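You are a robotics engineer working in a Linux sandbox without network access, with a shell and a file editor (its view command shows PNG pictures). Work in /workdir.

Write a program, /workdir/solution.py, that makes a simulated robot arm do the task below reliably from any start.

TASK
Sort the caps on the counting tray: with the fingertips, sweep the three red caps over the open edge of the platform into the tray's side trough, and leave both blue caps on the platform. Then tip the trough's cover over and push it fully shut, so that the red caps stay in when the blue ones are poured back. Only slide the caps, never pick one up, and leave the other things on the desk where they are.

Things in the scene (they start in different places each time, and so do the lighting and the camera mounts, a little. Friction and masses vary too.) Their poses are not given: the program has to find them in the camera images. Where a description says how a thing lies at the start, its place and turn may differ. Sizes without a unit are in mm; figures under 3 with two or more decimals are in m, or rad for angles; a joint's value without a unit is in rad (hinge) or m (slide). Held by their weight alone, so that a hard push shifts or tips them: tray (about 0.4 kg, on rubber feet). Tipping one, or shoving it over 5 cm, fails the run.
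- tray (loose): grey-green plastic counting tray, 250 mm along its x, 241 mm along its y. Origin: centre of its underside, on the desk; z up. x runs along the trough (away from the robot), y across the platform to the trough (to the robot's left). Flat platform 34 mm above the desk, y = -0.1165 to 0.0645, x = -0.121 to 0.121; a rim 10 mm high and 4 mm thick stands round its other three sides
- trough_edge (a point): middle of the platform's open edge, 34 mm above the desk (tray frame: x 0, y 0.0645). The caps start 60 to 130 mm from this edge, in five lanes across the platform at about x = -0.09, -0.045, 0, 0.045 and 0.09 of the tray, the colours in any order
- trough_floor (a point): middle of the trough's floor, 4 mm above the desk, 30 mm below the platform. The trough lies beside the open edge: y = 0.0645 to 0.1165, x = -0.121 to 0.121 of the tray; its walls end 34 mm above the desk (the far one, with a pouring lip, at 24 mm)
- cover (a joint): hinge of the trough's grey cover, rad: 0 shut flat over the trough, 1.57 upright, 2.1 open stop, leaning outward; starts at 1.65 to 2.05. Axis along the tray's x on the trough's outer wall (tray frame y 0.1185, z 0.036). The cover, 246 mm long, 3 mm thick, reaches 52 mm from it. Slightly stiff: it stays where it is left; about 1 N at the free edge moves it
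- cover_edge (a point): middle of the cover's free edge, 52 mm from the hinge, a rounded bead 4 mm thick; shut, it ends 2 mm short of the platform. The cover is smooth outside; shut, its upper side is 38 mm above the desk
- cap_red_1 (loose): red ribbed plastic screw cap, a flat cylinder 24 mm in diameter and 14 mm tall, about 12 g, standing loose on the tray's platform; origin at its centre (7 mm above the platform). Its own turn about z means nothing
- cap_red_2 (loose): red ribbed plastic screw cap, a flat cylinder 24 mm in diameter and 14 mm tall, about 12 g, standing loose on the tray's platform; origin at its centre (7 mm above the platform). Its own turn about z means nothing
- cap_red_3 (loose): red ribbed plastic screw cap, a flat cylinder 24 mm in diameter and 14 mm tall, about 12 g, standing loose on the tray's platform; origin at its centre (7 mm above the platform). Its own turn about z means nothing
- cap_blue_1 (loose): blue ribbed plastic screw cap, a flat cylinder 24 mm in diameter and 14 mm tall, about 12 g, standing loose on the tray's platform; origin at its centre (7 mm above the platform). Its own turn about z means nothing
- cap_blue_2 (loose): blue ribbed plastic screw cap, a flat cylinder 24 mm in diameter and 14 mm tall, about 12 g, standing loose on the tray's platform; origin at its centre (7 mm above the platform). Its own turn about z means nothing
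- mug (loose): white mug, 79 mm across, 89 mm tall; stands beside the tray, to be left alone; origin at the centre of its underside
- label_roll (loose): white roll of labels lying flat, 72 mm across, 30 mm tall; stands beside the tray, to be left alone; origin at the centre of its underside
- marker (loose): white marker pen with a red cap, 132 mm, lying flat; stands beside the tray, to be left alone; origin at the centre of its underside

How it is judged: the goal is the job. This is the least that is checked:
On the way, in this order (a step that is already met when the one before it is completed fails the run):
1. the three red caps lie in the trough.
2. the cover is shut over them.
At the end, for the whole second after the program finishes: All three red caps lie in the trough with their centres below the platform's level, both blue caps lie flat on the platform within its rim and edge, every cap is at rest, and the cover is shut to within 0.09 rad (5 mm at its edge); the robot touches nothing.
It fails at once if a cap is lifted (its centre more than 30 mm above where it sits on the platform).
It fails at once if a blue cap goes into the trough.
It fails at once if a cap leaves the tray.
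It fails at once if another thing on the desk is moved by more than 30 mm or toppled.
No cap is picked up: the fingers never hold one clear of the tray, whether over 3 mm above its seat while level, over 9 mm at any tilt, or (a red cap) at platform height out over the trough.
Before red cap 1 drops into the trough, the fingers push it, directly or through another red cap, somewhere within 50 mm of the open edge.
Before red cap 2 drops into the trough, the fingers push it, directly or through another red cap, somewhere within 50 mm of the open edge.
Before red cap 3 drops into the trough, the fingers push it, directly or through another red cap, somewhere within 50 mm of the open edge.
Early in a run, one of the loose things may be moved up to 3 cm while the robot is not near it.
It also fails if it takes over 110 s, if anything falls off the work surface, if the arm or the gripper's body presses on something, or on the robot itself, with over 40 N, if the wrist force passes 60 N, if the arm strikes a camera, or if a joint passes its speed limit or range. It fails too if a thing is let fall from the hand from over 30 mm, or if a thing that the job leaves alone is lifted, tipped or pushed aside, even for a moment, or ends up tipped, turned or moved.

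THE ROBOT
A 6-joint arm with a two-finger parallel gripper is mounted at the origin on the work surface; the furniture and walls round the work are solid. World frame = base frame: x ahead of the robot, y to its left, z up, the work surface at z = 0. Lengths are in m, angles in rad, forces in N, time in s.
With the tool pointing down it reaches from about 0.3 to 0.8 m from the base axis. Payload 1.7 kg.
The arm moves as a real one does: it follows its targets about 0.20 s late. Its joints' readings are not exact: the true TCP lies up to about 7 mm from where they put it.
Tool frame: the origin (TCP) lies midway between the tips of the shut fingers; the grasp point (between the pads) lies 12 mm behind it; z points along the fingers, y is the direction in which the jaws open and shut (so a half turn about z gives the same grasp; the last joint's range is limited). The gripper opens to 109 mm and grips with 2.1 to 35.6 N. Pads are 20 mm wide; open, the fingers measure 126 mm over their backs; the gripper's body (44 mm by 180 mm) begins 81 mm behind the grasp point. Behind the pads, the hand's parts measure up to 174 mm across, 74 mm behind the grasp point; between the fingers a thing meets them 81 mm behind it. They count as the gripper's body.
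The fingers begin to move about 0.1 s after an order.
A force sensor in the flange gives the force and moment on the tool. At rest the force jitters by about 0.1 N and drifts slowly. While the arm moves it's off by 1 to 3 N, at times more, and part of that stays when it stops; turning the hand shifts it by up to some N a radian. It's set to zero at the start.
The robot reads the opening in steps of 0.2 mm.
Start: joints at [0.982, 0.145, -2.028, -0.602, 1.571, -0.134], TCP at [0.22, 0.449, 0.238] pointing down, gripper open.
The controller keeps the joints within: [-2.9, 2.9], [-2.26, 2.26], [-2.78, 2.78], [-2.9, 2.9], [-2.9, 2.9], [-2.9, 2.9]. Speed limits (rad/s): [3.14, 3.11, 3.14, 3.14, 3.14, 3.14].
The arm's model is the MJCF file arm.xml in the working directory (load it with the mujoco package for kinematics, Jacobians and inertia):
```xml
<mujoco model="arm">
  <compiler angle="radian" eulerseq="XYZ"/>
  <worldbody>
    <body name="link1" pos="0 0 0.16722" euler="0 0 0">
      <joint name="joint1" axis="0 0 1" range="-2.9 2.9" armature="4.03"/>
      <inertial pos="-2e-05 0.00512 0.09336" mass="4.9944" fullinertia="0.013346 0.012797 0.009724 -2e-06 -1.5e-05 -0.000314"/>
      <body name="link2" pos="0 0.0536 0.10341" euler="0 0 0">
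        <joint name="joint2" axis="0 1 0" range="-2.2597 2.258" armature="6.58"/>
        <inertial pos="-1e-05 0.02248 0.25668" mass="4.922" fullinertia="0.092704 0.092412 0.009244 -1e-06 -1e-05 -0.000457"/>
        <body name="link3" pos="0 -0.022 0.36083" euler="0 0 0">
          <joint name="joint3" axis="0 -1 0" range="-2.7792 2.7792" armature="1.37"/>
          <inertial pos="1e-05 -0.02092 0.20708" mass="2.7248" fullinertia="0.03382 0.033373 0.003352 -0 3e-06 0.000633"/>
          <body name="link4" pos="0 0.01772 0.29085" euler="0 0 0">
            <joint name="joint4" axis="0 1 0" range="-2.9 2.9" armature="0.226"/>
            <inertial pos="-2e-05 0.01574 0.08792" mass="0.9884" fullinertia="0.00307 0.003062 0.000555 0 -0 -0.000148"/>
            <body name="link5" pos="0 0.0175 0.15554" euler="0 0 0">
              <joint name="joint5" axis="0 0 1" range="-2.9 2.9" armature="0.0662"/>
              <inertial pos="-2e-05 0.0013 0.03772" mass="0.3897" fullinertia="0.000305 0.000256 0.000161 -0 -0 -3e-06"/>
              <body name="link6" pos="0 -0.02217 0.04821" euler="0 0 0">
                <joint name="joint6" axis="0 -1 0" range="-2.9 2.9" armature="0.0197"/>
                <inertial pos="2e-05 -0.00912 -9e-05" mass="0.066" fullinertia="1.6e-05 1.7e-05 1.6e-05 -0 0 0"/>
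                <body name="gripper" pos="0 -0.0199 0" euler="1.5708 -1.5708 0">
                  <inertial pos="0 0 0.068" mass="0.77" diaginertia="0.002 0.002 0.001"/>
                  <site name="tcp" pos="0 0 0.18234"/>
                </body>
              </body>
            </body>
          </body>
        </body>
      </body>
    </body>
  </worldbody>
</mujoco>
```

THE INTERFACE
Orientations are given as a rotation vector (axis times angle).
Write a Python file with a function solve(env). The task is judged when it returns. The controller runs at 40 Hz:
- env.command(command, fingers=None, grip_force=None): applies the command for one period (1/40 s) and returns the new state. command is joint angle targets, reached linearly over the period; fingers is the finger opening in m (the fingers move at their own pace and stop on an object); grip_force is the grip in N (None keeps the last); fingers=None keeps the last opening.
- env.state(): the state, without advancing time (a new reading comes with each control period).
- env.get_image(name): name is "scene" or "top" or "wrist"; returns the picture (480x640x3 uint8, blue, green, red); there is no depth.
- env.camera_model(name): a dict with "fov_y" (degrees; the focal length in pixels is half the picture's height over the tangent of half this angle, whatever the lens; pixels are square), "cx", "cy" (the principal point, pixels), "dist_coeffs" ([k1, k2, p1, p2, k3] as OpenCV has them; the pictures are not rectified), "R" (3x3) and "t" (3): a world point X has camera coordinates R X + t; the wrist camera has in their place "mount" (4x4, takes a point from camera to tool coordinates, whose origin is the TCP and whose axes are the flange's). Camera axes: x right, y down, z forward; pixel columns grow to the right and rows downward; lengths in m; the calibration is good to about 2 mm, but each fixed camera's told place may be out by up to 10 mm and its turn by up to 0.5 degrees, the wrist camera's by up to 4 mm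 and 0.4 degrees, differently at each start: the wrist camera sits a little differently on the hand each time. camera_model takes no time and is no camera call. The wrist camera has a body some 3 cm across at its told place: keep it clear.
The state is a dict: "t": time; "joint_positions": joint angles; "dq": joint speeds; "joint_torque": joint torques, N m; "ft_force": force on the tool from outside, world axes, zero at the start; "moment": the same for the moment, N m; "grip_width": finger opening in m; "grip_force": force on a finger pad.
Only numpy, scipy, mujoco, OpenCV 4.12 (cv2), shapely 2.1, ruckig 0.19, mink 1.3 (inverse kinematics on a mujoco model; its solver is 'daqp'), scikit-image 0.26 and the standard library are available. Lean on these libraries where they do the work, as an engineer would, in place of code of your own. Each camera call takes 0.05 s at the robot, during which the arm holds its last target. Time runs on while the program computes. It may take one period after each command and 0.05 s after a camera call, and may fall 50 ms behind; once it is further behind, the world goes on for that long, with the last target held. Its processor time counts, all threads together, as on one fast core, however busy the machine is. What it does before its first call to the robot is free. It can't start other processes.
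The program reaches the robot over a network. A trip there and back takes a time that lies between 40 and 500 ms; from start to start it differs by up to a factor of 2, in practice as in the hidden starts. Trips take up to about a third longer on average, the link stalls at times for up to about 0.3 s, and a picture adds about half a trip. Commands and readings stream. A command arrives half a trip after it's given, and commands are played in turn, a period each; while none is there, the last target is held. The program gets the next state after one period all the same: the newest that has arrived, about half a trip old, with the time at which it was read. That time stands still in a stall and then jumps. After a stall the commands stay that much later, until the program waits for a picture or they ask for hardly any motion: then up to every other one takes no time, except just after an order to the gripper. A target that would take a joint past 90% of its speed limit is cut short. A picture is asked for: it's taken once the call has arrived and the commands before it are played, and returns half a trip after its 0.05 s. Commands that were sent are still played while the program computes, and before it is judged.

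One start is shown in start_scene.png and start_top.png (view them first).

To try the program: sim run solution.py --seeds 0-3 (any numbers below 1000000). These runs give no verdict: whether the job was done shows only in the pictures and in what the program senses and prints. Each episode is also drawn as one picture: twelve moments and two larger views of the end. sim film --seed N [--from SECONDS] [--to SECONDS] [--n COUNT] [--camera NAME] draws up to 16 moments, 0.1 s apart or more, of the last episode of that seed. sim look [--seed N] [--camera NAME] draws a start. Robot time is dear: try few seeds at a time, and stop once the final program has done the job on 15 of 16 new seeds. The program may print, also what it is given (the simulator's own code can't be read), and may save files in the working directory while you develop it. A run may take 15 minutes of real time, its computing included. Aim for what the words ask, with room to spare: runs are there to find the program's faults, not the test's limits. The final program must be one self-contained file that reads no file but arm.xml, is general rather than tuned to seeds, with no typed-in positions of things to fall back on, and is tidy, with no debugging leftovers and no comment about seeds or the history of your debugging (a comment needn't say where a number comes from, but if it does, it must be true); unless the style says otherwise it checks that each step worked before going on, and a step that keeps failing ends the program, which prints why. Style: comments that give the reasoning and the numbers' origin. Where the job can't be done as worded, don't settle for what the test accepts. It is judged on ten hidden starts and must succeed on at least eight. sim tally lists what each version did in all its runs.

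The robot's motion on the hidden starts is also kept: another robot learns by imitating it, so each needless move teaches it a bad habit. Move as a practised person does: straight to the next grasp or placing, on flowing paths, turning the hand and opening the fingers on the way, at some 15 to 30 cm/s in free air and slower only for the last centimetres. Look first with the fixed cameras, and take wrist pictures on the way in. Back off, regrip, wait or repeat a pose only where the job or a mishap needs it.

```bash
cd /workdir; ls -la; cat arm.xml | head -5; sim --help; nproc
```

View /workdir/start_scene.png

View /workdir/start_top.png

```text
total 836
drwxr-xr-x  3 agent agent   4096 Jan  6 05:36 .
drwxr-xr-x 23 root  root    4096 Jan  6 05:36 ..
-rw-r--r--  1 agent agent   2083 Jan  1  1970 arm.xml
drwxr-xr-x  2 agent agent   4096 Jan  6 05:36 pics
-rw-r--r--  1 agent agent 441498 Jan  1  1970 start_scene.png
-rw-r--r--  1 agent agent 394241 Jan  1  1970 start_top.png
<mujoco model="arm">
  <compiler angle="radian" eulerseq="XYZ"/>
  <worldbody>
    <body name="link1" pos="0 0 0.16722" euler="0 0 0">
      <joint name="joint1" axis="0 0 1" range="-2.9 2.9" armature="4.03"/>
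usage: sim [-h] {run,look,film,tally} ...

positional arguments:
  {run,look,film,tally}

options:
  -h, --help            show this help message and exit
4
```

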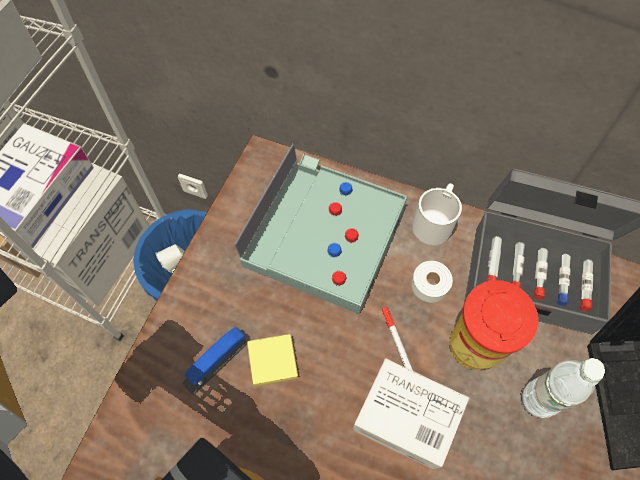

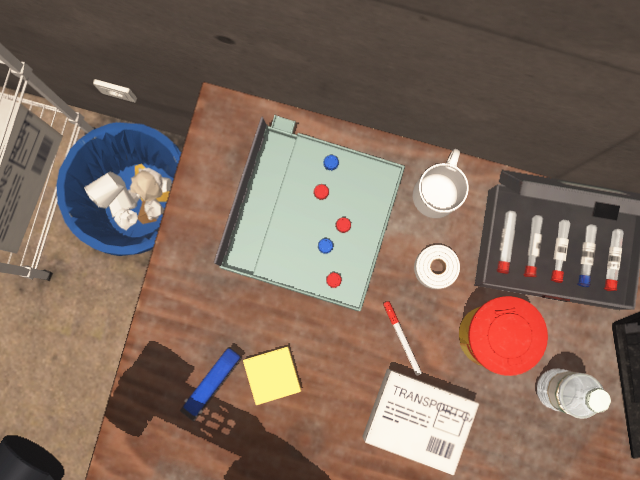

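```bash
cd /workdir; for c in run look film tally; do sim $c --help; done; ls pics; sim look --seed 1; sim look --seed 2 --camera top; sim look --seed 1 --camera wrist; python3 -c "import mujoco,sys;print(mujoco.__version__,sys.version)"
```

```text
usage: sim run [-h] [--seeds SEEDS] [--film] program

positional arguments:
  program

options:
  -h, --help     show this help message and exit
  --seeds SEEDS
  --film
usage: sim look [-h] [--seed SEED] [--camera CAMERA]

options:
  -h, --help       show this help message and exit
  --seed SEED
  --camera CAMERA
usage: sim film [-h] [--seed SEED] [--from START] [--to STOP] [--n N]
                [--camera CAMERA]

options:
  -h, --help       show this help message and exit
  --seed SEED
  --from START
  --to STOP
  --n N
  --camera CAMERA
usage: sim tally [-h] [program]

positional arguments:
  program

options:
  -h, --help  show this help message and exit
picture: /workdir/pics/look_1.png
picture: /workdir/pics/look_2.png
picture: /workdir/pics/look_3.png
3.10.0 3.13.15 (main, Aug  5 2026, 12:25:43) [GCC 15.3.0]
```

```bash
cd /workdir; mkdir -p data; cat > cap.py <<'E'
import numpy as np, cv2, pickle, time, glob
def solve(env):
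    n=len(glob.glob('data/c*.pkl'))
    d={'s':env.state()}
    for c in ['scene','top','wrist']:
        d[c]=env.get_image(c); d[c+'_m']=env.camera_model(c)
        print(c,env.state()['t'],d[c+'_m'])
    print(d['s'])
    pickle.dump(d,open('data/c%d.pkl'%time.time_ns(),'wb'))
E
sim run cap.py --seeds 0-7; ls data pics
```

View /workdir/pics/look_3.png

```text
seed 0: ran (3.47 s)
  peaks (forces smoothed over 0.04 s; joint_speed as a share of its limit): {'wrist_N': 0.02, 'joint_speed': 0.0}
  printed:
    scene 0.5167 {'fov_y': 48.986171297208934, 'cx': 319.63858582022044, 'cy': 245.77519652857325, 'dist_coeffs': array([-0.14602499,  0.        ,  0.        ,  0.        ,  0.        ]), 'R': array([[ 0.05393096, -0.99835229, -0.01960005],
           [-0.88959323, -0.03912158, -0.45507514],
           [ 0.45355852,  0.04197871, -0.8902373 ]]), 't': array([-0.13709215,  0.42616568,  0.78663047])}
    top 1.2 {'fov_y': 32.22912051291374, 'cx': 318.697097393058, 'cy': 241.69569733170312, 'dist_coeffs': array([-0.05274022,  0.        ,  0.        ,  0.        ,  0.        ]), 'R': array([[-1.64465918e-04, -9.99999144e-01,  1.29772107e-03],
           [-9.97016380e-01,  6.38038547e-05, -7.71902507e-02],
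           [ 7.71901019e-02, -1.30654433e-03, -9.97015537e-01]]), 't': array([-0.08289467,  0.4816476 ,  1.35975644])}
    wrist 1.9417 {'fov_y': 61.399308954888994, 'cx': 327.37506895079395, 'cy': 244.03998332507103, 'dist_coeffs': array([-0.03906485,  0.        ,  0.        ,  0.        ,  0.        ]), 'mount': array([[ 1.71765170e-03, -9.62124452e-01, -2.72605187e-01,
             7.60936529e-02],
           [ 9.99998028e-01,  1.38088189e-03,  1.42722185e-03,
            -1.78934753e-02],
           [-9.96729479e-04, -2.72607100e-01,  9.62124927e-01,
            -1.62500389e-01],
           [ 0.00000000e+00,  0.00000000e+00,  0.00000000e+00,
             1.00000000e+00]])}
    {'t': 0.0, 'joint_positions': array([ 0.98199168,  0.14560004, -2.02910673, -0.60192591,  1.57080201,
           -0.13402174]), 'dq': array([ 0.00091548, -0.00023398, -0.00146321, -0.00046804, -0.0008742 ,
            0.00016281]), 'joint_torque': array([ 3.21025239e-03, -1.73484186e+01,  1.30529635e+01, -3.17972267e+00,
           -2.94336106e-03,  1.56569440e-03]), 'ft_force': array([0., 0., 0.]), 'moment': array([-5.33019783e-05, -7.49975864e-04,  4.53668200e-04]), 'grip_force': 0.0, 'grip_width': 0.10872000000000001}
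seed 1: ran (2.97 s)
  peaks (forces smoothed over 0.04 s; joint_speed as a share of its limit): {'wrist_N': 0.02, 'joint_speed': 0.0}
  printed:
    scene 0.375 {'fov_y': 48.986171297208934, 'cx': 319.63858582022044, 'cy': 245.77519652857325, 'dist_coeffs': array([-0.14602499,  0.        ,  0.        ,  0.        ,  0.        ]), 'R': array([[ 0.09926138, -0.99504437, -0.00582058],
           [-0.87501147, -0.08449909, -0.47667058],
           [ 0.47381654,  0.05240805, -0.87906273]]), 't': array([-0.13254505,  0.45479541,  0.76713568])}
    top 0.925 {'fov_y': 32.22912051291374, 'cx': 318.697097393058, 'cy': 241.69569733170312, 'dist_coeffs': array([-0.05274022,  0.        ,  0.        ,  0.        ,  0.        ]), 'R': array([[-0.01914864, -0.99981246,  0.00289229],
           [-0.99841155,  0.01896833, -0.05305262],
           [ 0.05298781, -0.00390358, -0.99858753]]), 't': array([-0.08723297,  0.44468697,  1.3634063 ])}
    wrist 1.5 {'fov_y': 61.399308954888994, 'cx': 327.37506895079395, 'cy': 244.03998332507103, 'dist_coeffs': array([-0.03906485,  0.        ,  0.        ,  0.        ,  0.        ]), 'mount': array([[ 1.71765170e-03, -9.62124452e-01, -2.72605187e-01,
             7.60936553e-02],
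           [ 9.99998028e-01,  1.38088189e-03,  1.42722185e-03,
            -1.78929316e-02],
           [-9.96729479e-04, -2.72607100e-01,  9.62124927e-01,
            -1.62502568e-01],
           [ 0.00000000e+00,  0.00000000e+00,  0.00000000e+00,
             1.00000000e+00]])}
    {'t': 0.0, 'joint_positions': array([ 0.98200177,  0.14560929, -2.02912082, -0.60193596,  1.57080487,
           -0.13399503]), 'dq': array([-1.12477569e-04,  4.90661810e-04, -1.24396410e-03,  8.87609040e-05,
            1.98628221e-03,  1.45985257e-03]), 'joint_torque': array([ 4.07583254e-03, -1.73536527e+01,  1.30549390e+01, -3.17912989e+00,
            1.46744275e-03,  3.68612904e-03]), 'ft_force': array([0., 0., 0.]), 'moment': array([0.00869265, 0.00579476, 0.00327548]), 'grip_force': 0.0, 'grip_width': 0.10872000000000001}
seed 2: ran (3.24 s)
  peaks (forces smoothed over 0.04 s; joint_speed as a share of its limit): {'wrist_N': 0.02, 'joint_speed': 0.0}
  printed:
    scene 0.4333 {'fov_y': 48.986171297208934, 'cx': 319.63858582022044, 'cy': 245.77519652857325, 'dist_coeffs': array([-0.14602499,  0.        ,  0.        ,  0.        ,  0.        ]), 'R': array([[ 0.08612635, -0.99627266, -0.00479931],
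           [-0.88228322, -0.07403277, -0.46486069],
           [ 0.46277269,  0.0442711 , -0.88537083]]), 't': array([-0.14747952,  0.4264439 ,  0.78908774])}
    top 1.0833 {'fov_y': 32.22912051291374, 'cx': 318.697097393058, 'cy': 241.69569733170312, 'dist_coeffs': array([-0.05274022,  0.        ,  0.        ,  0.        ,  0.        ]), 'R': array([[-0.0300149 , -0.99953037, -0.00617613],
           [-0.9966214 ,  0.03039901, -0.07629999],
           [ 0.0764519 ,  0.00386513, -0.99706578]]), 't': array([-0.08015749,  0.46990577,  1.38737474])}
    wrist 1.7417 {'fov_y': 61.399308954888994, 'cx': 327.37506895079395, 'cy': 244.03998332507103, 'dist_coeffs': array([-0.03906485,  0.        ,  0.        ,  0.        ,  0.        ]), 'mount': array([[ 1.71765170e-03, -9.62124452e-01, -2.72605187e-01,
             7.60909188e-02],
           [ 9.99998028e-01,  1.38088189e-03,  1.42722185e-03,
            -1.78875129e-02],
           [-9.96729479e-04, -2.72607100e-01,  9.62124927e-01,
            -1.62507417e-01],
           [ 0.00000000e+00,  0.00000000e+00,  0.00000000e+00,
             1.00000000e+00]])}
    {'t': 0.0, 'joint_positions': array([ 0.98201536,  0.14560964, -2.02911432, -0.60192685,  1.57079388,
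           -0.13398693]), 'dq': array([-0.00029785, -0.00043744,  0.00097072,  0.00068696,  0.001266  ,
           -0.00093023]), 'joint_torque': array([ 3.22459163e-03, -1.73571712e+01,  1.30528075e+01, -3.17980224e+00,
           -2.58117489e-03, -2.90616739e-03]), 'ft_force': array([0., 0., 0.]), 'moment': array([-0.00013344,  0.00126285,  0.00095231]), 'grip_force': 0.0, 'grip_width': 0.10872000000000001}
seed 3: ran (3.08 s)
  peaks (forces smoothed over 0.04 s; joint_speed as a share of its limit): {'wrist_N': 0.02, 'joint_speed': 0.0}
  printed:
    scene 0.4083 {'fov_y': 48.986171297208934, 'cx': 319.63858582022044, 'cy': 245.77519652857325, 'dist_coeffs': array([-0.14602499,  0.        ,  0.        ,  0.        ,  0.        ]), 'R': array([[ 0.15019565, -0.98854149,  0.01506591],
           [-0.87400993, -0.1398861 , -0.465337  ],
           [ 0.46211245,  0.05672384, -0.88500536]]), 't': array([-0.15490706,  0.43014235,  0.78894784])}
    top 1.0 {'fov_y': 32.22912051291374, 'cx': 318.697097393058, 'cy': 241.69569733170312, 'dist_coeffs': array([-0.05274022,  0.        ,  0.        ,  0.        ,  0.        ]), 'R': array([[-1.23498170e-02, -9.99923168e-01, -1.06799381e-03],
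           [-9.98083764e-01,  1.23918498e-02, -6.06237772e-02],
           [ 6.06323537e-02,  3.17254722e-04, -9.98160116e-01]]), 't': array([-0.09380092,  0.46079565,  1.38745344])}
    wrist 1.6083 {'fov_y': 61.399308954888994, 'cx': 327.37506895079395, 'cy': 244.03998332507103, 'dist_coeffs': array([-0.03906485,  0.        ,  0.        ,  0.        ,  0.        ]), 'mount': array([[ 1.71765170e-03, -9.62124452e-01, -2.72605187e-01,
             7.60924983e-02],
           [ 9.99998028e-01,  1.38088189e-03,  1.42722185e-03,
            -1.78914572e-02],
           [-9.96729479e-04, -2.72607100e-01,  9.62124927e-01,
            -1.62501454e-01],
           [ 0.00000000e+00,  0.00000000e+00,  0.00000000e+00,
             1.00000000e+00]])}
    {'t': 0.0, 'joint_positions': array([ 0.98200557,  0.14560782, -2.02912441, -0.601928  ,  1.57081845,
           -0.13400036]), 'dq': array([-5.42656379e-04,  9.71341038e-04,  1.88100500e-04,  9.82869834e-04,
            7.16169175e-05, -5.81147298e-04]), 'joint_torque': array([-1.16195520e-04, -1.73630826e+01,  1.30519082e+01, -3.17532412e+00,
           -6.97609369e-04, -6.03334843e-04]), 'ft_force': array([0., 0., 0.]), 'moment': array([-0.00684324,  0.00107184,  0.00521677]), 'grip_force': 0.0, 'grip_width': 0.10872000000000001}
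seed 4: ran (2.79 s)
  peaks (forces smoothed over 0.04 s; joint_speed as a share of its limit): {'wrist_N': 0.02, 'joint_speed': 0.0}
  printed:
    scene 0.3583 {'fov_y': 48.986171297208934, 'cx': 319.63858582022044, 'cy': 245.77519652857325, 'dist_coeffs': array([-0.14602499,  0.        ,  0.        ,  0.        ,  0.        ]), 'R': array([[ 0.06683933, -0.99775907,  0.0030552 ],
           [-0.88920865, -0.060956  , -0.45342291],
           [ 0.45259306,  0.02758977, -0.89129026]]), 't': array([-0.13334621,  0.443534  ,  0.80119184])}
    top 0.85 {'fov_y': 32.22912051291374, 'cx': 318.697097393058, 'cy': 241.69569733170312, 'dist_coeffs': array([-0.05274022,  0.        ,  0.        ,  0.        ,  0.        ]), 'R': array([[-0.03551772, -0.99935446,  0.00539995],
           [-0.99621641,  0.0349763 , -0.07955826],
           [ 0.07931803, -0.00820525, -0.99681559]]), 't': array([-0.08684562,  0.48471176,  1.34542672])}
    wrist 1.35 {'fov_y': 61.399308954888994, 'cx': 327.37506895079395, 'cy': 244.03998332507103, 'dist_coeffs': array([-0.03906485,  0.        ,  0.        ,  0.        ,  0.        ]), 'mount': array([[ 1.71765170e-03, -9.62124452e-01, -2.72605187e-01,
             7.60947526e-02],
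           [ 9.99998028e-01,  1.38088189e-03,  1.42722185e-03,
            -1.78946304e-02],
           [-9.96729479e-04, -2.72607100e-01,  9.62124927e-01,
            -1.62502409e-01],
           [ 0.00000000e+00,  0.00000000e+00,  0.00000000e+00,
             1.00000000e+00]])}
    {'t': 0.0, 'joint_positions': array([ 0.98200415,  0.14560972, -2.02911717, -0.6019199 ,  1.57080697,
           -0.13400104]), 'dq': array([ 9.67250498e-06,  5.80624410e-04, -3.97397009e-04, -5.12903040e-04,
           -3.20820794e-04,  5.16406737e-04]), 'joint_torque': array([ 2.52848138e-03, -1.73602682e+01,  1.30518904e+01, -3.17821934e+00,
           -6.15086031e-03, -2.21518603e-03]), 'ft_force': array([0., 0., 0.]), 'moment': array([ 0.00121394, -0.00227047,  0.01062467]), 'grip_force': 0.0, 'grip_width': 0.10872000000000001}
seed 5: ran (3.08 s)
  peaks (forces smoothed over 0.04 s; joint_speed as a share of its limit): {'wrist_N': 0.02, 'joint_speed': 0.0}
  printed:
    scene 0.4167 {'fov_y': 48.986171297208934, 'cx': 319.63858582022044, 'cy': 245.77519652857325, 'dist_coeffs': array([-0.14602499,  0.        ,  0.        ,  0.        ,  0.        ]), 'R': array([[ 0.07189929, -0.99740351, -0.00409027],
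           [-0.86775689, -0.06053059, -0.493289  ],
           [ 0.49176059,  0.03901649, -0.86985587]]), 't': array([-0.12183369,  0.46558319,  0.76101374])}
    top 0.9917 {'fov_y': 32.22912051291374, 'cx': 318.697097393058, 'cy': 241.69569733170312, 'dist_coeffs': array([-0.05274022,  0.        ,  0.        ,  0.        ,  0.        ]), 'R': array([[-0.02254325, -0.99974343,  0.00220882],
           [-0.99602446,  0.02226883, -0.0862518 ],
           [ 0.08618048, -0.00414444, -0.99627092]]), 't': array([-0.08847514,  0.47117451,  1.37565242])}
    wrist 1.6083 {'fov_y': 61.399308954888994, 'cx': 327.37506895079395, 'cy': 244.03998332507103, 'dist_coeffs': array([-0.03906485,  0.        ,  0.        ,  0.        ,  0.        ]), 'mount': array([[ 1.71765170e-03, -9.62124452e-01, -2.72605187e-01,
             7.60907523e-02],
           [ 9.99998028e-01,  1.38088189e-03,  1.42722185e-03,
            -1.78876712e-02],
           [-9.96729479e-04, -2.72607100e-01,  9.62124927e-01,
            -1.62505837e-01],
           [ 0.00000000e+00,  0.00000000e+00,  0.00000000e+00,
             1.00000000e+00]])}
    {'t': 0.0, 'joint_positions': array([ 0.98200633,  0.14559901, -2.0291198 , -0.60194339,  1.57080889,
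           -0.13401373]), 'dq': array([ 0.00057607,  0.00179745, -0.00069929, -0.00117613,  0.00082342,
            0.00013943]), 'joint_torque': array([ 2.92330232e-03, -1.73675839e+01,  1.30478924e+01, -3.17637961e+00,
           -7.22216950e-03,  1.82738637e-03]), 'ft_force': array([0., 0., 0.]), 'moment': array([-0.01022508, -0.00359627, -0.00087234]), 'grip_force': 0.0, 'grip_width': 0.10872000000000001}
seed 6: ran (2.74 s)
  peaks (forces smoothed over 0.04 s; joint_speed as a share of its limit): {'wrist_N': 0.02, 'joint_speed': 0.0}
  printed:
    scene 0.3083 {'fov_y': 48.986171297208934, 'cx': 319.63858582022044, 'cy': 245.77519652857325, 'dist_coeffs': array([-0.14602499,  0.        ,  0.        ,  0.        ,  0.        ]), 'R': array([[ 0.05683956, -0.99832675, -0.01062842],
           [-0.88381459, -0.04536259, -0.46563292],
           [ 0.46437167,  0.03585993, -0.88491413]]), 't': array([-0.11478183,  0.46390514,  0.79276553])}
    top 0.75 {'fov_y': 32.22912051291374, 'cx': 318.697097393058, 'cy': 241.69569733170312, 'dist_coeffs': array([-0.05274022,  0.        ,  0.        ,  0.        ,  0.        ]), 'R': array([[ 2.54313072e-02, -9.99676269e-01, -7.78815065e-04],
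           [-9.96976551e-01, -2.53053919e-02, -7.34669561e-02],
           [ 7.34234643e-02,  2.64482109e-03, -9.97297348e-01]]), 't': array([-0.11885286,  0.45484736,  1.38553793])}
    wrist 1.3083 {'fov_y': 61.399308954888994, 'cx': 327.37506895079395, 'cy': 244.03998332507103, 'dist_coeffs': array([-0.03906485,  0.        ,  0.        ,  0.        ,  0.        ]), 'mount': array([[ 1.71765170e-03, -9.62124452e-01, -2.72605187e-01,
             7.60934263e-02],
           [ 9.99998028e-01,  1.38088189e-03,  1.42722185e-03,
            -1.78927818e-02],
           [-9.96729479e-04, -2.72607100e-01,  9.62124927e-01,
            -1.62501787e-01],
           [ 0.00000000e+00,  0.00000000e+00,  0.00000000e+00,
             1.00000000e+00]])}
    {'t': 0.0, 'joint_positions': array([ 0.98199077,  0.14559736, -2.02912016, -0.60193233,  1.57079052,
           -0.13398868]), 'dq': array([-0.00063146,  0.00151024,  0.00013493, -0.00063027, -0.00011095,
            0.00062731]), 'joint_torque': array([ 1.28728563e-03, -1.73606895e+01,  1.30525434e+01, -3.17447877e+00,
            1.23887729e-03,  1.75393276e-03]), 'ft_force': array([0., 0., 0.]), 'moment': array([ 0.00126471, -0.00684279,  0.00471835]), 'grip_force': 0.0, 'grip_width': 0.10872000000000001}
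seed 7: ran (2.95 s)
  peaks (forces smoothed over 0.04 s; joint_speed as a share of its limit): {'wrist_N': 0.02, 'joint_speed': 0.0}
  printed:
    scene 0.3917 {'fov_y': 48.986171297208934, 'cx': 319.63858582022044, 'cy': 245.77519652857325, 'dist_coeffs': array([-0.14602499,  0.        ,  0.        ,  0.        ,  0.        ]), 'R': array([[ 0.05292616, -0.99855205, -0.0096241 ],
           [-0.86521728, -0.04104275, -0.49971447],
           [ 0.49859591,  0.0347749 , -0.86613672]]), 't': array([-0.13528991,  0.44959506,  0.76501614])}
    top 0.9417 {'fov_y': 32.22912051291374, 'cx': 318.697097393058, 'cy': 241.69569733170312, 'dist_coeffs': array([-0.05274022,  0.        ,  0.        ,  0.        ,  0.        ]), 'R': array([[-0.01404704, -0.99955297,  0.02639215],
           [-0.99792286,  0.01235476, -0.06322437],
           [ 0.06287004, -0.02722544, -0.99765031]]), 't': array([-0.11478018,  0.45808761,  1.35427201])}
    wrist 1.475 {'fov_y': 61.399308954888994, 'cx': 327.37506895079395, 'cy': 244.03998332507103, 'dist_coeffs': array([-0.03906485,  0.        ,  0.        ,  0.        ,  0.        ]), 'mount': array([[ 1.71765170e-03, -9.62124452e-01, -2.72605187e-01,
             7.60946610e-02],
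           [ 9.99998028e-01,  1.38088189e-03,  1.42722185e-03,
            -1.78945639e-02],
           [-9.96729479e-04, -2.72607100e-01,  9.62124927e-01,
            -1.62502125e-01],
           [ 0.00000000e+00,  0.00000000e+00,  0.00000000e+00,
             1.00000000e+00]])}
    {'t': 0.0, 'joint_positions': array([ 0.98199447,  0.14561006, -2.02912231, -0.60194727,  1.57080705,
           -0.13401046]), 'dq': array([-0.00042063,  0.00028477,  0.00010396,  0.0002845 ,  0.00159788,
           -0.00069645]), 'joint_torque': array([ 2.42483662e-03, -1.73561892e+01,  1.30493081e+01, -3.17067213e+00,
           -5.63965283e-03, -5.58191622e-03]), 'ft_force': array([0., 0., 0.]), 'moment': array([ 0.00806371, -0.00281067, -0.00744526]), 'grip_force': 0.0, 'grip_width': 0.10872000000000001}
8 run
data:
c1799213849008935033.pkl
c1799213849046032150.pkl
c1799213849899960431.pkl
c1799213850034248277.pkl
c1799213854684323653.pkl
c1799213854780777342.pkl
c1799213856126882234.pkl
c1799213856284972908.pkl

pics:
look_1.png
look_2.png
look_3.png
```

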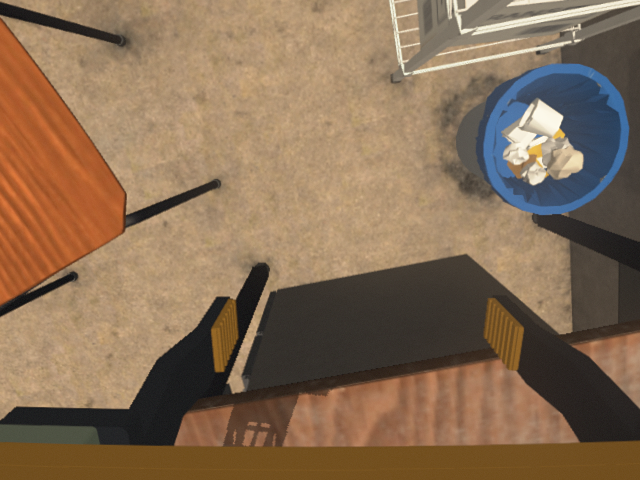

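```bash
cd /workdir; cat > mont.py <<'E'
import pickle,glob,cv2,numpy as np
D=[pickle.load(open(f,'rb')) for f in sorted(glob.glob('data/c*.pkl'))]
for c in ['top','scene']:
    cv2.imwrite(f'pics/m_{c}.png',np.vstack([np.hstack([d[c] for d in D[i:i+3]]+[np.zeros_like(D[0][c])]*(3-len(D[i:i+3]))) for i in (0,3,6)]))
for d in D[:3]:
    for c in ['top','scene']:
        m=d[c+'_m'];print(c,-m['R'].T@m['t'])
a=cv2.imread('start_top.png')[90:340,190:440];b=cv2.imread('start_scene.png')[110:360,200:450]
cv2.imwrite('pics/z.png',cv2.resize(np.hstack([a,b]),None,fx=3.8,fy=3.8,interpolation=cv2.INTER_CUBIC))
E
python3 mont.py
```

View /workdir/pics/m_top.png

View /workdir/pics/m_scene.png

View /workdir/pics/z.png

```text
top [ 0.3700663  -0.0903294   1.38532464]
scene [ 0.04762623 -0.13366249  0.89037648]
top [ 0.35984479 -0.09976689  1.41866261]
scene [ 0.02377792 -0.15029277  0.89616448]
top [ 0.37462966 -0.099944    1.41273568]
scene [ 0.03463244 -0.13771327  0.90071804]
```

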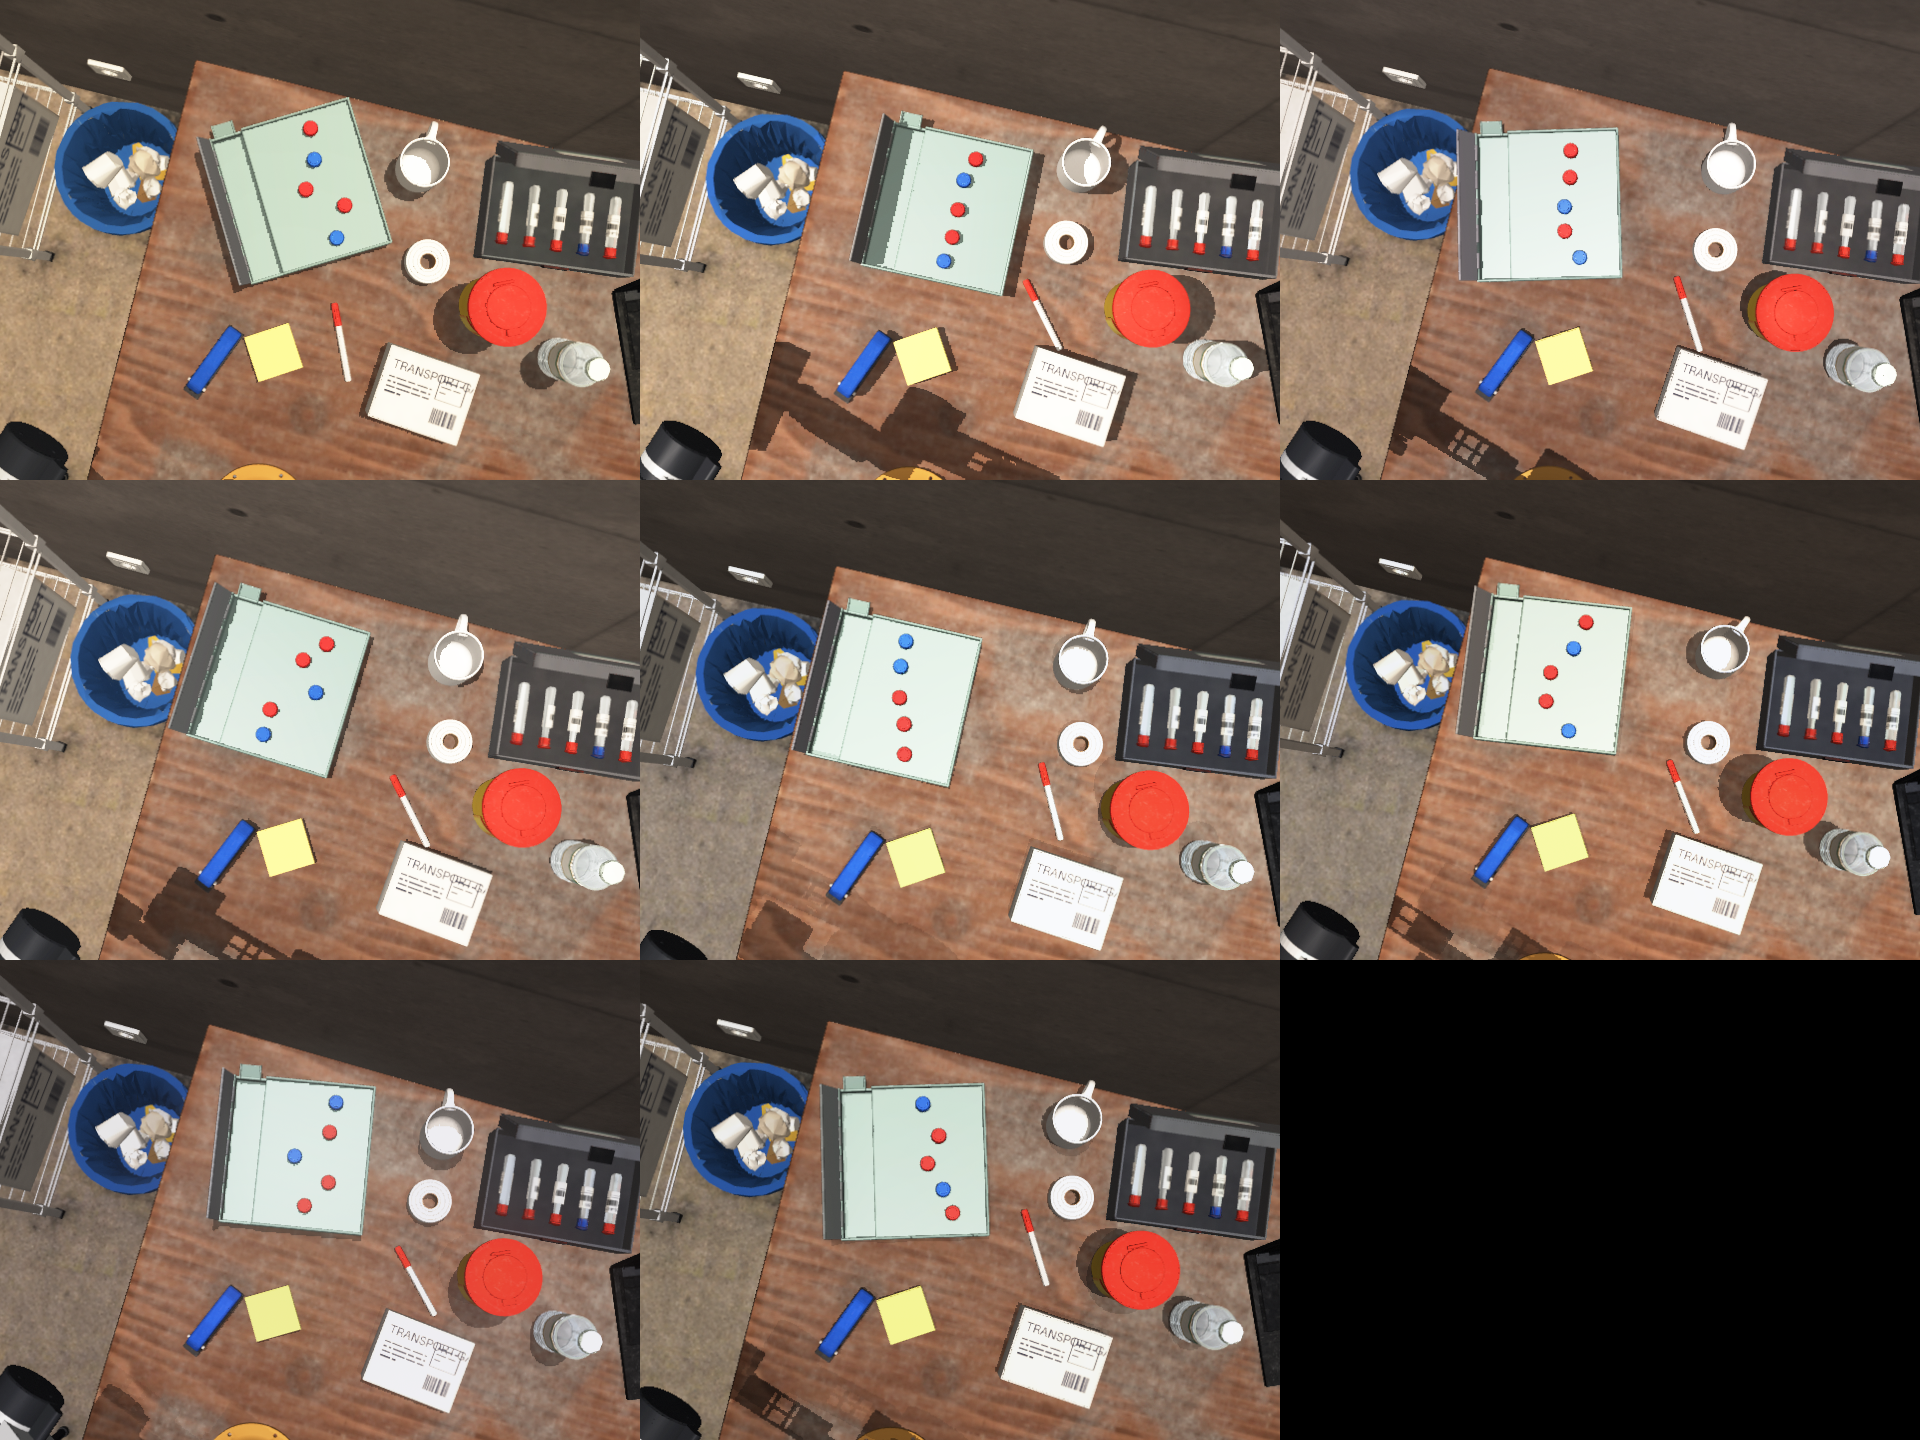

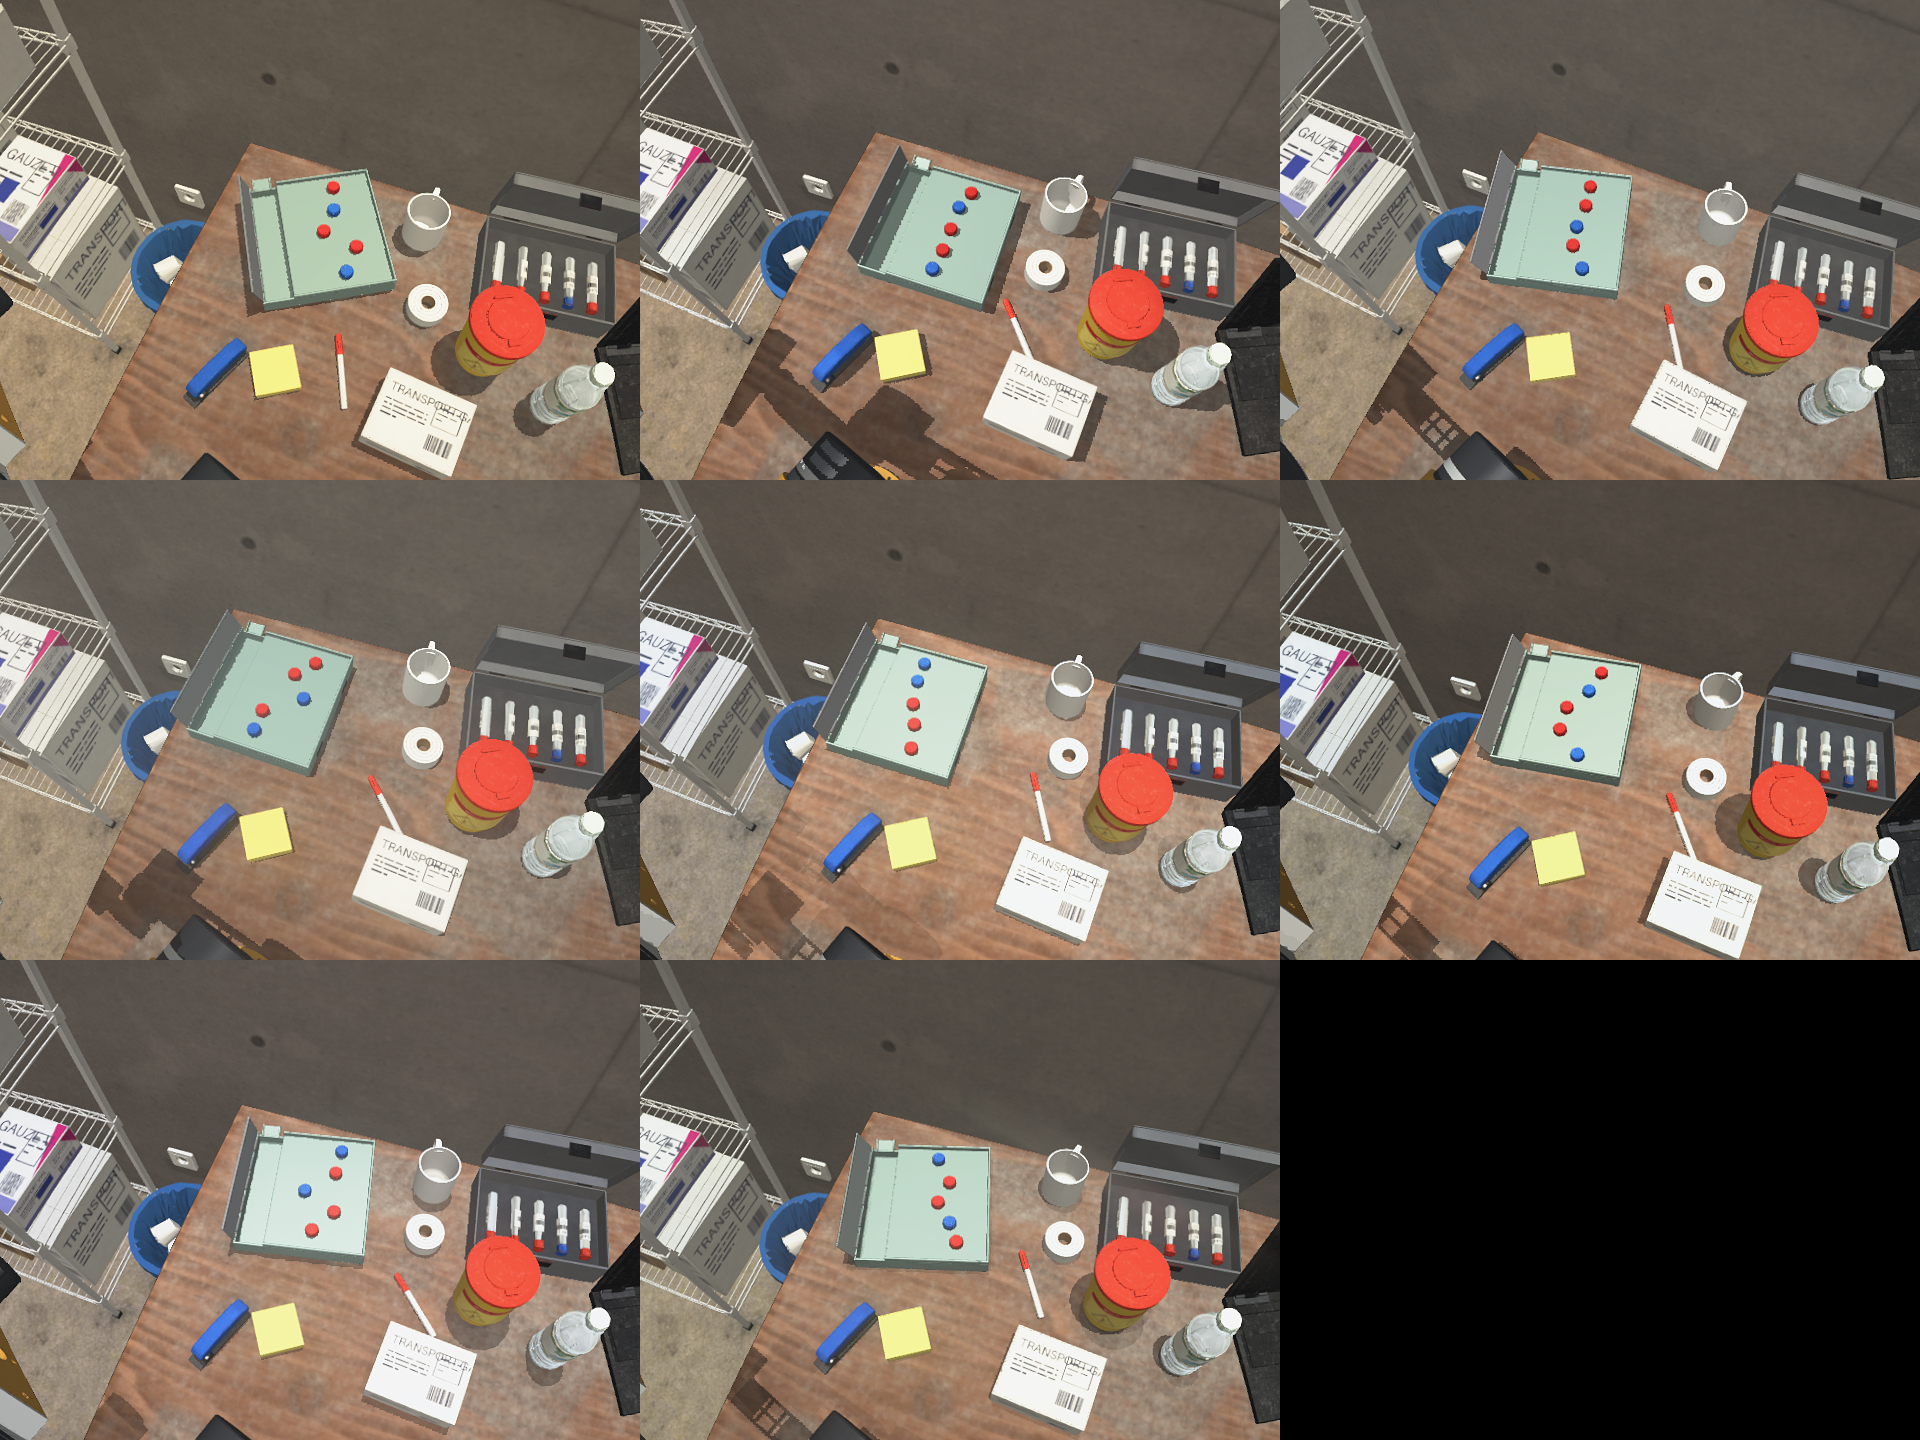

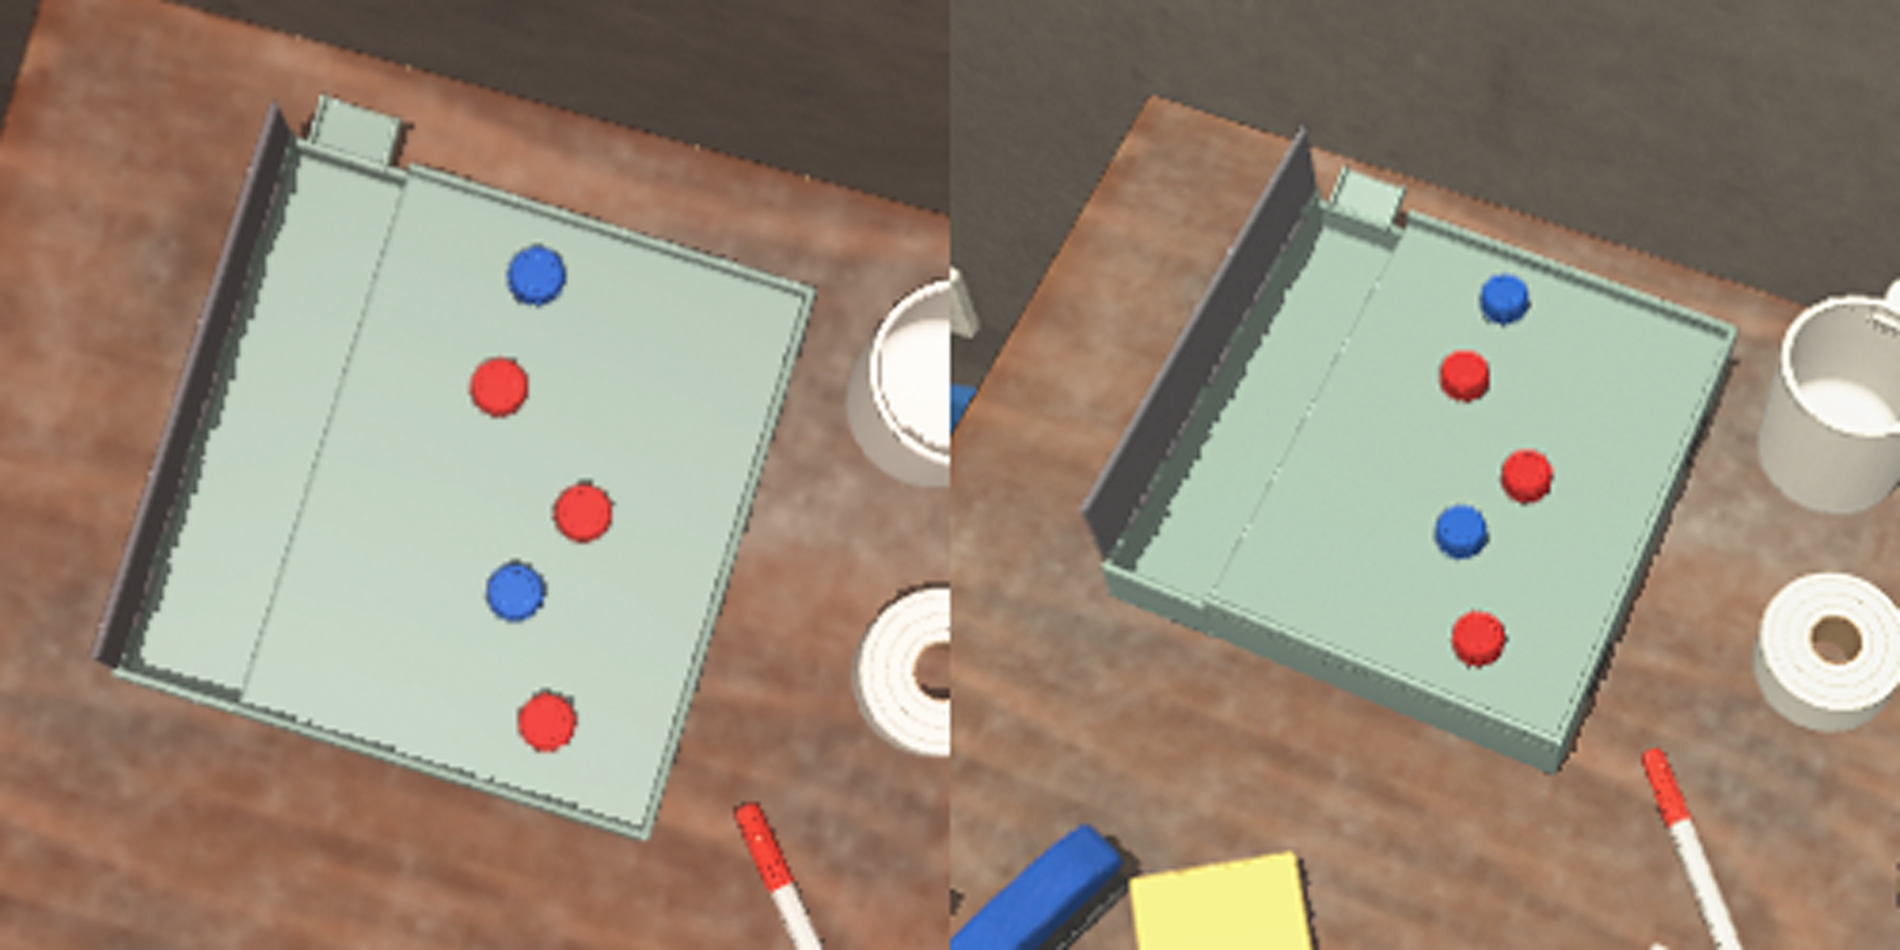

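```bash
cd /workdir; cat > tri.py <<'E'
import pickle,glob,cv2,numpy as np
D=[pickle.load(open(f,'rb')) for f in sorted(glob.glob('data/c*.pkl'))]
def ray(m,p):
    f=240/np.tan(np.radians(m['fov_y']/2));K=np.array([[f,0,m['cx']],[0,f,m['cy']],[0,0,1]])
    u=cv2.undistortPoints(np.array([[p]],float),K,m['dist_coeffs'])[0,0]
    d=m['R'].T@np.r_[u,1];return -m['R'].T@m['t'],d/np.linalg.norm(d)
def tri(rs):
    A=sum(np.eye(3)-np.outer(d,d) for o,d in rs);b=sum((np.eye(3)-np.outer(d,d))@o for o,d in rs);return np.linalg.solve(A,b)
def onz(m,p,z):
    o,d=ray(m,p);return o+d*(z-o[2])/d[2]
for i,a,b in [(3,(237,32),(248,62)),(4,(215,44),(255,74)),(5,(225,35),(262,87)),(6,(228,23),(257,81)),(7,(210,18),(248,86)),(0,(109,69),(188,196)),(1,(119,83),(177,187)),(3,(128,83),(175,186))]:
    print(tri([ray(D[i]['top_m'],a),ray(D[i]['scene_m'],b)]))
m=D[0]['top_m']
print('desk',onz(m,(197,61),0),onz(m,(480,133),0),onz(m,(90,470),0))
print('tray',onz(m,(349,98),.044),onz(m,(390,241),.044),onz(m,(310,128),.048))
print('floor junction',[onz(m,p,z) for p in [(80,103),(175,127)] for z in (-.72,-.76)])
import mujoco
M=mujoco.MjModel.from_xml_path('arm.xml');d=mujoco.MjData(M);d.qpos[:]=D[0]['s']['joint_positions'];mujoco.mj_forward(M,d);print(d.site_xmat.reshape(3,3),d.xpos)
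E
python3 tri.py
```

```text
[0.78753217 0.04033289 0.17129941]
[0.76404383 0.03999728 0.19093845]
[0.77160574 0.03907328 0.18876631]
[0.77023743 0.04107078 0.1980223 ]
[0.78441951 0.0431802  0.16479673]
[ 0.8395315   0.33620648 -0.3493479 ]
[ 0.86847065  0.35222216 -0.40397957]
[ 0.85871117  0.33796855 -0.38198993]
desk [0.75416091 0.10463025 0.        ] [ 0.62206377 -0.37142789  0.        ] [0.07180236 0.29060887 0.        ]
tray [ 0.67551057 -0.14960996  0.044     ] [ 0.44017622 -0.21094681  0.044     ] [ 0.62633935 -0.08496623  0.048     ]
floor junction [array([ 0.85086617,  0.50885037, -0.72      ]), array([ 0.8600011 ,  0.52023446, -0.76      ]), array([ 0.78299933,  0.26391071, -0.72      ]), array([ 0.79084482,  0.27064107, -0.76      ])]
[[ 4.39284424e-01  8.98347339e-01 -1.11991053e-03]
 [ 8.98345857e-01 -4.39285762e-01 -1.65505762e-03]
 [-1.97877736e-03 -2.79025950e-04 -9.99998003e-01]] [[ 0.          0.          0.        ]
 [ 0.          0.          0.16722   ]
 [-0.04457434  0.02976724  0.27063   ]
 [ 0.00279677  0.06108811  0.62764158]
 [ 0.12101411  0.27001749  0.46247229]
 [ 0.19284128  0.40908475  0.46216155]
 [ 0.21959033  0.44913989  0.43989528]
 [ 0.21956811  0.44910693  0.41999532]]
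```

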